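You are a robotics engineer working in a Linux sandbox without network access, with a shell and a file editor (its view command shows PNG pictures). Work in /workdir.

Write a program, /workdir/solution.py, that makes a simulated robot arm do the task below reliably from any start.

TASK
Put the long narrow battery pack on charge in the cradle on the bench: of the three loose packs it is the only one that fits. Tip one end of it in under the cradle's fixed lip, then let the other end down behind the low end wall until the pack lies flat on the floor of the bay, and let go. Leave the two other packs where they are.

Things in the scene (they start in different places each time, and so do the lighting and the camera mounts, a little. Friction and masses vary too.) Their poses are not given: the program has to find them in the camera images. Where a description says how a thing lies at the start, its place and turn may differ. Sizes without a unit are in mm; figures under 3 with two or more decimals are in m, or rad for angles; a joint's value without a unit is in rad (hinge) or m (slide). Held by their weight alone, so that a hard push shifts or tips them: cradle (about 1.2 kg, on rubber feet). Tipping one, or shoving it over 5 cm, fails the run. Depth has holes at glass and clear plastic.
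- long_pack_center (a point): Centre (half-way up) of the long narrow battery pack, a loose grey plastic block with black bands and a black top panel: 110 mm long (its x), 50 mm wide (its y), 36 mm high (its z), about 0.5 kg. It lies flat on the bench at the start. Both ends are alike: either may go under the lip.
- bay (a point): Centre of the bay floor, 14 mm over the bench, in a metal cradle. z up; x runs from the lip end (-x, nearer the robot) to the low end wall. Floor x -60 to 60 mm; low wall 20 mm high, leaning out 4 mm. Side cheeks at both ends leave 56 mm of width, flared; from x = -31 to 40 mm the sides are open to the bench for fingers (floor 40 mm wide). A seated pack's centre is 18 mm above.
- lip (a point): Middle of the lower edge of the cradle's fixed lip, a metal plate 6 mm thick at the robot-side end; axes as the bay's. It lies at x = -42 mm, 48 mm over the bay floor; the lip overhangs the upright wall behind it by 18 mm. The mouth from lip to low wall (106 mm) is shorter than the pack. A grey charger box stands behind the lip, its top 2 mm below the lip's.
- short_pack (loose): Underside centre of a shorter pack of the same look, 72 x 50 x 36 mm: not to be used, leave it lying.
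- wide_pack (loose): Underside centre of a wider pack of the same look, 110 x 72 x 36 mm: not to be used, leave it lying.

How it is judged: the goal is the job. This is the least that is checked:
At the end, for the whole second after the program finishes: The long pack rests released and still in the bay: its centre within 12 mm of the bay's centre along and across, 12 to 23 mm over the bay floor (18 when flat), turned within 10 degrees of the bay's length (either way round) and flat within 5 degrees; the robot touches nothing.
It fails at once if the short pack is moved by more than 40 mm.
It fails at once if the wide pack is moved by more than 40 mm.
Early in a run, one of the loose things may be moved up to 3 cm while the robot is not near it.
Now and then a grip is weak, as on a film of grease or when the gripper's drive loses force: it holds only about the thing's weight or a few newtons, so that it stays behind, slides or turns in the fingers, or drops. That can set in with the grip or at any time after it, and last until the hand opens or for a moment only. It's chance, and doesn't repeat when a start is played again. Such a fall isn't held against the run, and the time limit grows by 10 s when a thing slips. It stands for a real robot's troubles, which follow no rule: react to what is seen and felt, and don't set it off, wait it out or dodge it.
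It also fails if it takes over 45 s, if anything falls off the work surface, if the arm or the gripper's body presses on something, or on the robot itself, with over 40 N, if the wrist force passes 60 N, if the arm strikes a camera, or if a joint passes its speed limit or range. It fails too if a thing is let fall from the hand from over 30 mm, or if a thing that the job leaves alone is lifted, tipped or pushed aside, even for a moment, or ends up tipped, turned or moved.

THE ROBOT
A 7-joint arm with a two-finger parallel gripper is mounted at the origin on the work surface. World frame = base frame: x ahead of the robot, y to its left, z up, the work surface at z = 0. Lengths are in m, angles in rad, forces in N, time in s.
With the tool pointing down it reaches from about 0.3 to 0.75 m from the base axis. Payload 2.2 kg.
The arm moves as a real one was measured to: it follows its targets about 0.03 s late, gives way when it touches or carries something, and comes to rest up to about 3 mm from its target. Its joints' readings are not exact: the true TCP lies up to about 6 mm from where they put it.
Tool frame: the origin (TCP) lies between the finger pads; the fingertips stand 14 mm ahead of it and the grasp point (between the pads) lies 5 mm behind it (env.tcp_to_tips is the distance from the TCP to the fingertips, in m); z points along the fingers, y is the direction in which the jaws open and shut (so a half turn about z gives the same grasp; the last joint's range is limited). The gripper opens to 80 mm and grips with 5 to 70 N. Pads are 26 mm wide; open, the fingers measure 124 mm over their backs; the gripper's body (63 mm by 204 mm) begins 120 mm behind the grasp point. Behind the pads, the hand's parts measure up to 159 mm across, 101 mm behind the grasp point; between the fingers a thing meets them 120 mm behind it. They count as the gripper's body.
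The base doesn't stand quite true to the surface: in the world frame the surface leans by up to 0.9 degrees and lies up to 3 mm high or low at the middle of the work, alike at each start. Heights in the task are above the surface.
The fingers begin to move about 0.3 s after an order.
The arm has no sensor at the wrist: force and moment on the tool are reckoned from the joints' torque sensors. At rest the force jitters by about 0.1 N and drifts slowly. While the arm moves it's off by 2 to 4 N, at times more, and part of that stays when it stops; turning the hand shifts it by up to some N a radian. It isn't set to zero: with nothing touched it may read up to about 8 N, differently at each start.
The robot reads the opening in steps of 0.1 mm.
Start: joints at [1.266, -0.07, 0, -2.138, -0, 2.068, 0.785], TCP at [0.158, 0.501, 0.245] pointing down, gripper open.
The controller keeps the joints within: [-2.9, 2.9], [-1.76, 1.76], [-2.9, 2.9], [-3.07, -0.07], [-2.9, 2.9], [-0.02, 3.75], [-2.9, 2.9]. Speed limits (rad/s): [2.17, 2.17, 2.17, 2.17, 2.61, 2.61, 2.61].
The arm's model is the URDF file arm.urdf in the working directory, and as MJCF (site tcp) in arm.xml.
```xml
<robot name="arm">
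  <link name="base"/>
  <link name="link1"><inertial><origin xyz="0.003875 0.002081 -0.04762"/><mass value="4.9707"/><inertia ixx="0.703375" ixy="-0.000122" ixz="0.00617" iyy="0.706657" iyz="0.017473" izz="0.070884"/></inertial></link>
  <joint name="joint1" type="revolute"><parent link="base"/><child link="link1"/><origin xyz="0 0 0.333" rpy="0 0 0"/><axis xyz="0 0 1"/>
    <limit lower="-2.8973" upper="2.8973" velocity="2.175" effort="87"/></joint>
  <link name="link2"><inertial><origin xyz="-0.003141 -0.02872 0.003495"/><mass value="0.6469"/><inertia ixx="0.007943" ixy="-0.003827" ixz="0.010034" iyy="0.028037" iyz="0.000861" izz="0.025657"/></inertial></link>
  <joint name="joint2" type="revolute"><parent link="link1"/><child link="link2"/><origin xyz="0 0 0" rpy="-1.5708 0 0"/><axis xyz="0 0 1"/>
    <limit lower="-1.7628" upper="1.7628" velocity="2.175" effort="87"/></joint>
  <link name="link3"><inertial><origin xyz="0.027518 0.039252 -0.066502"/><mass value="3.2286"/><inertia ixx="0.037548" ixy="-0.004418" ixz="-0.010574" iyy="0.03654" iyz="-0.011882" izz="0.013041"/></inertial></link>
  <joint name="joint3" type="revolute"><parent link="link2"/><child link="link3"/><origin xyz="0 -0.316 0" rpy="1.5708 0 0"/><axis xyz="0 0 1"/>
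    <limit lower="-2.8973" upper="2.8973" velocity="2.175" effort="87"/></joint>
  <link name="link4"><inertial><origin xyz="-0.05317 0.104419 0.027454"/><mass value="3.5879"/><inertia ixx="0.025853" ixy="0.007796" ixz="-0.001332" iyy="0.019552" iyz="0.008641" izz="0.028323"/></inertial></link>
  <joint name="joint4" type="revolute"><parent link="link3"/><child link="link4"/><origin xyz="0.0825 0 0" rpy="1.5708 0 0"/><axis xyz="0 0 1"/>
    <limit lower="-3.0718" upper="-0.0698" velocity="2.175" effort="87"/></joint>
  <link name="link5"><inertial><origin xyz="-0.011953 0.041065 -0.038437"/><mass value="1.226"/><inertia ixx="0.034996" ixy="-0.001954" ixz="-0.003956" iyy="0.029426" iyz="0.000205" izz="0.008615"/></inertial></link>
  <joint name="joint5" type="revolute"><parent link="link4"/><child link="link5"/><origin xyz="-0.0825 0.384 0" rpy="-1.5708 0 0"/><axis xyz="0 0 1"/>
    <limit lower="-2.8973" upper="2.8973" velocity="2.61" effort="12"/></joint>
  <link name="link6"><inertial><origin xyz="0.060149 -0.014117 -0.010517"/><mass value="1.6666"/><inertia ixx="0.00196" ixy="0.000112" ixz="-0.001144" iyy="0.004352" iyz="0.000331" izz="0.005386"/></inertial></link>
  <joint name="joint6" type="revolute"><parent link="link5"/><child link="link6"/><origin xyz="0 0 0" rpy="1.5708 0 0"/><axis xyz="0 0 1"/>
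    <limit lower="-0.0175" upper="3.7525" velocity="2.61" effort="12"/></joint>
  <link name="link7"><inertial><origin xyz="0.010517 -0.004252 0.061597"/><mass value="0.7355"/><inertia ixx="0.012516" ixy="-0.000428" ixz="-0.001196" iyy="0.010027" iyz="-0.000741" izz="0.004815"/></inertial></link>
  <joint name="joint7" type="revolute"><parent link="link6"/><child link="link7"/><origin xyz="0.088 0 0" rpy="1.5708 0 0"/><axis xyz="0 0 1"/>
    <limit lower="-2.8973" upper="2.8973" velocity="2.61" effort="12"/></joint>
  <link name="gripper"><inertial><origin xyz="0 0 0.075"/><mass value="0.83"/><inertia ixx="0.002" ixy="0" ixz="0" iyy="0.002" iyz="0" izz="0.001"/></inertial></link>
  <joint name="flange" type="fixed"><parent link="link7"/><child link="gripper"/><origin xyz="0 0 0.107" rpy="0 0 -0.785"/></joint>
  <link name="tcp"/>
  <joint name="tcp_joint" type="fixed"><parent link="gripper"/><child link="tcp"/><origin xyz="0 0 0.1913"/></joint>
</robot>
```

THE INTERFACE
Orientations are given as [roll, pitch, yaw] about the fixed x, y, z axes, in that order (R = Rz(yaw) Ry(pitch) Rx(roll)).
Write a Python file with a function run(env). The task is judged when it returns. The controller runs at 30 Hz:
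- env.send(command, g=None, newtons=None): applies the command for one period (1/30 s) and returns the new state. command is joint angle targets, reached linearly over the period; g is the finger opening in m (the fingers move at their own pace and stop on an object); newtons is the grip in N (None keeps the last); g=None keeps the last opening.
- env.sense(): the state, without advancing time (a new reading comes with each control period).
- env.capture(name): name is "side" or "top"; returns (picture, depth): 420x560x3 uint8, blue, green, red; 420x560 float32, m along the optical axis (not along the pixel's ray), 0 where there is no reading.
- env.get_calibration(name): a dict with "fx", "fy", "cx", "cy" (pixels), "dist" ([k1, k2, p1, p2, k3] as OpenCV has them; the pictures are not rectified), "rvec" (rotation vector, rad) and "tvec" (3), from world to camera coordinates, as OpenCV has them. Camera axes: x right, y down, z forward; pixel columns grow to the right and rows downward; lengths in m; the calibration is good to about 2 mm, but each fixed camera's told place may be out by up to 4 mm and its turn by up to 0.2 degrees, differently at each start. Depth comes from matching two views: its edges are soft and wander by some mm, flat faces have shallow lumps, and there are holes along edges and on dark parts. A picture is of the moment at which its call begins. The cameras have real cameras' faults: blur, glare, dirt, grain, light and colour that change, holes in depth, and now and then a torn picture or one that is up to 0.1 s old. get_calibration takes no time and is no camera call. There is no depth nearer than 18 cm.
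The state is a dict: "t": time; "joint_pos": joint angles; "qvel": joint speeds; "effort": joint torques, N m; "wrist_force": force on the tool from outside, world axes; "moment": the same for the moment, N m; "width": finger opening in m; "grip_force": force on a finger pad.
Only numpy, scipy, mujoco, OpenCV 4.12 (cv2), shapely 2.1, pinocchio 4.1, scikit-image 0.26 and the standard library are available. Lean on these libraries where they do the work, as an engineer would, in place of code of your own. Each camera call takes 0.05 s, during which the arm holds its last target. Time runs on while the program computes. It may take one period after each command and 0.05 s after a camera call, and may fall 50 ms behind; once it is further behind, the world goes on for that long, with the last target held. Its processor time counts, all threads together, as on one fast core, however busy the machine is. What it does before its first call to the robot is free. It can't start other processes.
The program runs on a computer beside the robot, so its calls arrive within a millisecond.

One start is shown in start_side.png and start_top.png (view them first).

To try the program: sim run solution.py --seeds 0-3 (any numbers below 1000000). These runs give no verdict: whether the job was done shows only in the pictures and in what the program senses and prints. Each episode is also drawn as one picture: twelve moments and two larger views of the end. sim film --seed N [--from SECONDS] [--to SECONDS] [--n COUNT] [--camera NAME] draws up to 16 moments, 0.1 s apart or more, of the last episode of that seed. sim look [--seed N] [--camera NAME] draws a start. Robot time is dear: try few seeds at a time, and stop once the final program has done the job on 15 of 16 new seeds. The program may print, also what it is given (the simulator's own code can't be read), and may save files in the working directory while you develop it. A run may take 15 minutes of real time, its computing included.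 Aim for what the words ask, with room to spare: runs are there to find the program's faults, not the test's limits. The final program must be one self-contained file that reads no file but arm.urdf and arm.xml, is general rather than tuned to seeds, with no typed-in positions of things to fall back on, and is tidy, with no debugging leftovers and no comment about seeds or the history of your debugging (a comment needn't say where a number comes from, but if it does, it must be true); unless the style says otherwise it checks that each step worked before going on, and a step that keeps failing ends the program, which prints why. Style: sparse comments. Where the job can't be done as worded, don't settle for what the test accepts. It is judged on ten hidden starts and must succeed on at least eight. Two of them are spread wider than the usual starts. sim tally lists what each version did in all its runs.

View /workdir/start_side.png

View /workdir/start_top.png

```bash
cd /workdir; ls -la; cat arm.xml; sim --help; sim run --help; nproc
```

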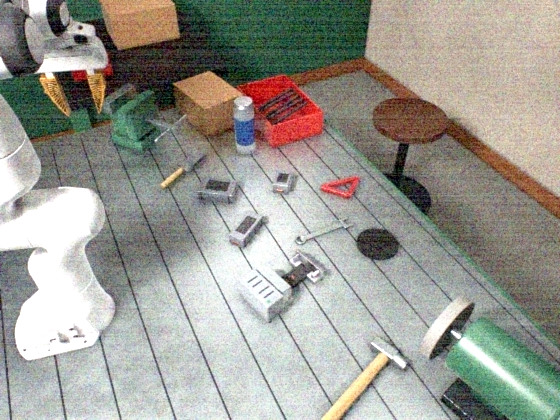

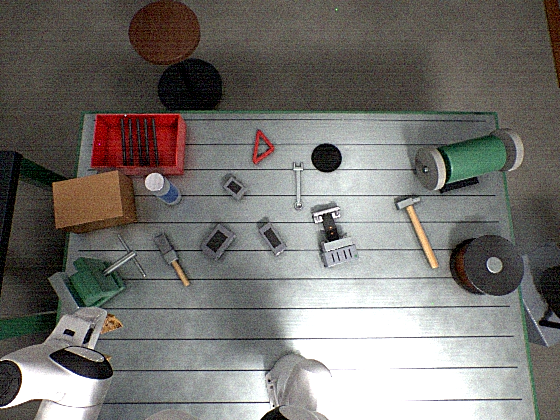

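```text
total 992
drwxr-xr-x  3 agent agent   4096 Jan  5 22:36 .
drwxr-xr-x 23 root  root    4096 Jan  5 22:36 ..
-rw-r--r--  1 agent agent   3568 Jan  1  1970 arm.urdf
-rw-r--r--  1 agent agent   2534 Jan  1  1970 arm.xml
drwxr-xr-x  2 agent agent   4096 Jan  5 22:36 pics
-rw-r--r--  1 agent agent 501306 Jan  1  1970 start_side.png
-rw-r--r--  1 agent agent 489541 Jan  1  1970 start_top.png
<mujoco model="arm">
  <compiler angle="radian" eulerseq="XYZ"/>
  <worldbody>
    <body name="link1" pos="0 0 0.333" euler="0 0 0">
      <joint name="joint1" axis="0 0 1" range="-2.8973 2.8973" armature="0.152"/>
      <inertial pos="0.003875 0.002081 -0.04762" mass="4.9707" fullinertia="0.703375 0.706657 0.070884 -0.000122 0.00617 0.017473"/>
      <body name="link2" pos="0 0 0" euler="-1.5708 0 0">
        <joint name="joint2" axis="0 0 1" range="-1.7628 1.7628" armature="0.056"/>
        <inertial pos="-0.003141 -0.02872 0.003495" mass="0.6469" fullinertia="0.007943 0.028037 0.025657 -0.003827 0.010034 0.000861"/>
        <body name="link3" pos="0 -0.316 0" euler="1.5708 0 0">
          <joint name="joint3" axis="0 0 1" range="-2.8973 2.8973" armature="0.11"/>
          <inertial pos="0.027518 0.039252 -0.066502" mass="3.2286" fullinertia="0.037548 0.03654 0.013041 -0.004418 -0.010574 -0.011882"/>
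          <body name="link4" pos="0.0825 0 0" euler="1.5708 0 0">
            <joint name="joint4" axis="0 0 1" range="-3.0718 -0.0698" armature="0.195"/>
            <inertial pos="-0.05317 0.104419 0.027454" mass="3.5879" fullinertia="0.025853 0.019552 0.028323 0.007796 -0.001332 0.008641"/>
            <body name="link5" pos="-0.0825 0.384 0" euler="-1.5708 0 0">
              <joint name="joint5" axis="0 0 1" range="-2.8973 2.8973" armature="0.11"/>
              <inertial pos="-0.011953 0.041065 -0.038437" mass="1.226" fullinertia="0.034996 0.029426 0.008615 -0.001954 -0.003956 0.000205"/>
              <body name="link6" pos="0 0 0" euler="1.5708 0 0">
                <joint name="joint6" axis="0 0 1" range="-0.0175 3.7525" armature="0.115"/>
                <inertial pos="0.060149 -0.014117 -0.010517" mass="1.6666" fullinertia="0.00196 0.004352 0.005386 0.000112 -0.001144 0.000331"/>
                <body name="link7" pos="0.088 0 0" euler="1.5708 0 0">
                  <joint name="joint7" axis="0 0 1" range="-2.8973 2.8973" armature="0.0372"/>
                  <inertial pos="0.010517 -0.004252 0.061597" mass="0.7355" fullinertia="0.012516 0.010027 0.004815 -0.000428 -0.001196 -0.000741"/>
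                  <body name="gripper" pos="0 0 0.107" euler="0 0 -0.785">
                    <inertial pos="0 0 0.075" mass="0.83" diaginertia="0.002 0.002 0.001"/>
                    <site name="tcp" pos="0 0 0.1913"/>
                  </body>
                </body>
              </body>
            </body>
          </body>
        </body>
      </body>
    </body>
  </worldbody>
</mujoco>usage: sim [-h] {run,look,film,tally} ...

positional arguments:
  {run,look,film,tally}

options:
  -h, --help            show this help message and exit
usage: sim run [-h] [--seeds SEEDS] [--film] program

positional arguments:
  program

options:
  -h, --help     show this help message and exit
  --seeds SEEDS
  --film
4
```

```bash
cd /workdir; mkdir -p dev data; cat > dev/grab.py <<'E'
import numpy as np, pickle, time, os
def run(env):
    d={'cal':{n:env.get_calibration(n) for n in('side','top')},'side':[],'top':[]}
    for i in range(8):
        for n in('side','top'): d[n].append(env.capture(n))
    d['s']=env.sense()
    print(d['cal'],d['s'],[a for a in dir(env) if a[0]!='_'])
    k='%08d'%(abs(d['cal']['top']['tvec'][0])*1e8)
    print(k)
    pickle.dump(d,open('data/g%s.pkl'%k,'wb'))
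E
time sim run dev/grab.py --seeds 0-5; ls data pics; sim look --help; sim film --help
```

```text
seed 0: ran (2.1 s)
  peaks (forces smoothed over 0.04 s; joint_speed as a share of its limit): {'wrist_N': 0.02, 'joint_speed': 0.0}
  printed:
    {'side': {'fx': 470.0675, 'fy': 470.0675, 'cx': 279.5, 'cy': 209.5, 'dist': array([0., 0., 0., 0., 0.]), 'rvec': array([ 2.30521361, -0.51422847,  0.24278418]), 'tvec': array([-0.47951896,  0.2237444 ,  1.11892423])}, 'top': {'fx': 343.6125, 'fy': 343.0525, 'cx': 283.945, 'cy': 212.02875, 'dist': array([-5.397e-02,  6.045e-02, -7.000e-05,  4.300e-04, -1.970e-02]), 'rvec': array([ 2.10866418, -2.11986646,  0.22832471]), 'tvec': array([0.03177901, 0.5436528 , 1.09337728])}} {'t': 0.8, 'joint_pos': array([ 1.26568669e+00, -7.10601899e-02, -2.40886298e-05, -2.14080976e+00,
            3.42799800e-05,  2.06796230e+00,  7.84970899e-01]), 'qvel': array([ 0.00069624, -0.00134336,  0.00151764,  0.00079113,  0.00090363,
           -0.00028948, -0.00074193]), 'effort': array([  1.34819435, -28.95207534,   1.2475917 ,  24.09619459,
             0.88052149,   2.47115789,  -0.03450302]), 'wrist_force': array([ 1.68237969,  1.29442665, -1.92409287]), 'moment': array([ 0.14671708, -0.38923972, -0.09342053]), 'grip_force': 0.0, 'width': 0.080496} ['PlanningError', 'capture', 'get_calibration', 'send', 'sense', 'tcp_to_tips']
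    03177901
seed 1: ran (2.1 s)
  peaks (forces smoothed over 0.04 s; joint_speed as a share of its limit): {'wrist_N': 0.02, 'joint_speed': 0.0}
  printed:
    {'side': {'fx': 470.0675, 'fy': 470.0675, 'cx': 279.5, 'cy': 209.5, 'dist': array([0., 0., 0., 0., 0.]), 'rvec': array([ 2.30356984, -0.55681277,  0.22205088]), 'tvec': array([-0.46287085,  0.24843091,  1.12273532])}, 'top': {'fx': 343.6125, 'fy': 343.0525, 'cx': 283.945, 'cy': 212.02875, 'dist': array([-5.397e-02,  6.045e-02, -7.000e-05,  4.300e-04, -1.970e-02]), 'rvec': array([ 2.06226329, -2.1507877 ,  0.22932298]), 'tvec': array([0.06419611, 0.54016918, 1.11414811])}} {'t': 0.8, 'joint_pos': array([ 1.26571091e+00, -7.10199291e-02, -4.39972335e-05, -2.14077283e+00,
            1.49033009e-05,  2.06802274e+00,  7.84981953e-01]), 'qvel': array([ 7.01021434e-05, -1.14236707e-03,  5.28766258e-04, -1.34045867e-04,
            7.19854644e-04,  3.24884340e-04, -8.42836768e-04]), 'effort': array([  0.83823965, -28.06529888,   0.74912173,  24.73539226,
             0.53296464,   3.19535521,  -0.03428451]), 'wrist_force': array([-0.37872945, -2.69195388, -0.59775064]), 'moment': array([-0.1072309 ,  0.03498942, -0.0933078 ]), 'grip_force': 0.0, 'width': 0.080496} ['PlanningError', 'capture', 'get_calibration', 'send', 'sense', 'tcp_to_tips']
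    06419611
seed 2: ran (2.1 s)
  peaks (forces smoothed over 0.04 s; joint_speed as a share of its limit): {'wrist_N': 0.02, 'joint_speed': 0.0}
  printed:
    {'side': {'fx': 470.0675, 'fy': 470.0675, 'cx': 279.5, 'cy': 209.5, 'dist': array([0., 0., 0., 0., 0.]), 'rvec': array([ 2.32655275, -0.54654039,  0.25063442]), 'tvec': array([-0.48441149,  0.23493739,  1.13268053])}, 'top': {'fx': 343.6125, 'fy': 343.0525, 'cx': 283.945, 'cy': 212.02875, 'dist': array([-5.397e-02,  6.045e-02, -7.000e-05,  4.300e-04, -1.970e-02]), 'rvec': array([ 2.14255407, -2.10486049,  0.25818174]), 'tvec': array([0.02084588, 0.54705421, 1.11926435])}} {'t': 0.8, 'joint_pos': array([ 1.26566506e+00, -7.10067533e-02, -2.86006893e-05, -2.14077178e+00,
            1.15855266e-05,  2.06801339e+00,  7.85028447e-01]), 'qvel': array([-0.00050215,  0.00011851, -0.00076913,  0.00090245,  0.00088791,
           -0.00043883, -0.00134108]), 'effort': array([  0.47861129, -29.05738843,   0.40011124,  24.7341464 ,
             0.42080188,   2.90690683,   0.07189858]), 'wrist_force': array([-0.23576808,  0.10620451, -2.15212874]), 'moment': array([0.07000064, 0.1582688 , 0.01546777]), 'grip_force': 0.0, 'width': 0.080496} ['PlanningError', 'capture', 'get_calibration', 'send', 'sense', 'tcp_to_tips']
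    02084587
seed 3: ran (2.15 s, 0.05 s of it while the program computed)
  peaks (forces smoothed over 0.04 s; joint_speed as a share of its limit): {'wrist_N': 0.02, 'joint_speed': 0.0}
  printed:
    {'side': {'fx': 470.0675, 'fy': 470.0675, 'cx': 279.5, 'cy': 209.5, 'dist': array([0., 0., 0., 0., 0.]), 'rvec': array([ 2.30707775, -0.5355179 ,  0.25228672]), 'tvec': array([-0.46441679,  0.23018725,  1.10607395])}, 'top': {'fx': 343.6125, 'fy': 343.0525, 'cx': 283.945, 'cy': 212.02875, 'dist': array([-5.397e-02,  6.045e-02, -7.000e-05,  4.300e-04, -1.970e-02]), 'rvec': array([ 2.1479467 , -2.09947806,  0.18812744]), 'tvec': array([0.04431674, 0.52759366, 1.13232065])}} {'t': 0.8, 'joint_pos': array([ 1.26571508e+00, -7.10287963e-02, -5.24422152e-05, -2.14079596e+00,
            3.38097376e-05,  2.06797430e+00,  7.84989726e-01]), 'qvel': array([-6.98809982e-04, -1.32584182e-05, -3.49983636e-04,  7.83144399e-04,
            1.90067925e-03, -1.27667839e-04, -3.22399423e-04]), 'effort': array([  0.93344301, -26.74763999,   0.84075874,  22.32730424,
             0.65413655,   2.26052683,   0.04829401]), 'wrist_force': array([1.10306113, 0.82878876, 2.09339445]), 'moment': array([ 0.13530461, -0.09544132, -0.01282899]), 'grip_force': 0.0, 'width': 0.080496} ['PlanningError', 'capture', 'get_calibration', 'send', 'sense', 'tcp_to_tips']
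    04431673
seed 4: ran (2.1 s)
  peaks (forces smoothed over 0.04 s; joint_speed as a share of its limit): {'wrist_N': 0.02, 'joint_speed': 0.0}
  printed:
    {'side': {'fx': 470.0675, 'fy': 470.0675, 'cx': 279.5, 'cy': 209.5, 'dist': array([0., 0., 0., 0., 0.]), 'rvec': array([ 2.328886  , -0.47347699,  0.21275181]), 'tvec': array([-0.46621005,  0.2101636 ,  1.16157598])}, 'top': {'fx': 343.6125, 'fy': 343.0525, 'cx': 283.945, 'cy': 212.02875, 'dist': array([-5.397e-02,  6.045e-02, -7.000e-05,  4.300e-04, -1.970e-02]), 'rvec': array([ 2.20311669, -2.00359515,  0.2294581 ]), 'tvec': array([-0.00445945,  0.54713248,  1.11695957])}} {'t': 0.8, 'joint_pos': array([ 1.26566646e+00, -7.10458988e-02, -3.55238411e-05, -2.14079382e+00,
            2.38881155e-05,  2.06800710e+00,  7.85011753e-01]), 'qvel': array([ 0.0001964 , -0.00019965, -0.00013722,  0.00041619,  0.00061027,
           -0.00038751,  0.00037412]), 'effort': array([ -0.95304025, -28.34380698,  -1.01776902,  24.85122083,
            -0.17493269,   3.34975049,  -0.16007323]), 'wrist_force': array([-3.76579056, -1.33286454, -0.54520599]), 'moment': array([-0.13433998,  0.59462234, -0.23226789]), 'grip_force': 0.0, 'width': 0.080496} ['PlanningError', 'capture', 'get_calibration', 'send', 'sense', 'tcp_to_tips']
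    00445945
seed 5: ran (2.1 s)
  peaks (forces smoothed over 0.04 s; joint_speed as a share of its limit): {'wrist_N': 0.02, 'joint_speed': 0.0}
  printed:
    {'side': {'fx': 470.0675, 'fy': 470.0675, 'cx': 279.5, 'cy': 209.5, 'dist': array([0., 0., 0., 0., 0.]), 'rvec': array([ 2.28971736, -0.5650398 ,  0.22993723]), 'tvec': array([-0.4564249 ,  0.26090909,  1.12638894])}, 'top': {'fx': 343.6125, 'fy': 343.0525, 'cx': 283.945, 'cy': 212.02875, 'dist': array([-5.397e-02,  6.045e-02, -7.000e-05,  4.300e-04, -1.970e-02]), 'rvec': array([ 2.10978222, -2.13701247,  0.24093051]), 'tvec': array([0.03943325, 0.53515791, 1.1114451 ])}} {'t': 0.8, 'joint_pos': array([ 1.26571375e+00, -7.10119404e-02, -4.47340418e-05, -2.14079174e+00,
            1.89491433e-05,  2.06800357e+00,  7.85005442e-01]), 'qvel': array([ 0.00132334, -0.00091656,  0.00090744,  0.00117585,  0.00055588,
           -0.00113729,  0.00056073]), 'effort': array([  0.23939424, -28.44595049,   0.15753631,  24.71375808,
             0.71426868,   3.31943213,   0.29033555]), 'wrist_force': array([-0.59499767, -1.35406397, -0.55296436]), 'moment': array([-0.37138377,  0.06155477,  0.21474019]), 'grip_force': 0.0, 'width': 0.080496} ['PlanningError', 'capture', 'get_calibration', 'send', 'sense', 'tcp_to_tips']
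    03943324
6 run
data:
g00445945.pkl
g02084587.pkl
g03177901.pkl
g03943324.pkl
g04431673.pkl
g06419611.pkl

pics:
usage: sim look [-h] [--seed SEED] [--camera CAMERA]

options:
  -h, --help       show this help message and exit
  --seed SEED
  --camera CAMERA
usage: sim film [-h] [--seed SEED] [--from START] [--to STOP] [--n N]
                [--camera CAMERA]

options:
  -h, --help       show this help message and exit
  --seed SEED
  --from START
  --to STOP
  --n N
  --camera CAMERA

real	0m16.604s
user	0m0.023s
sys	0m0.009s
```

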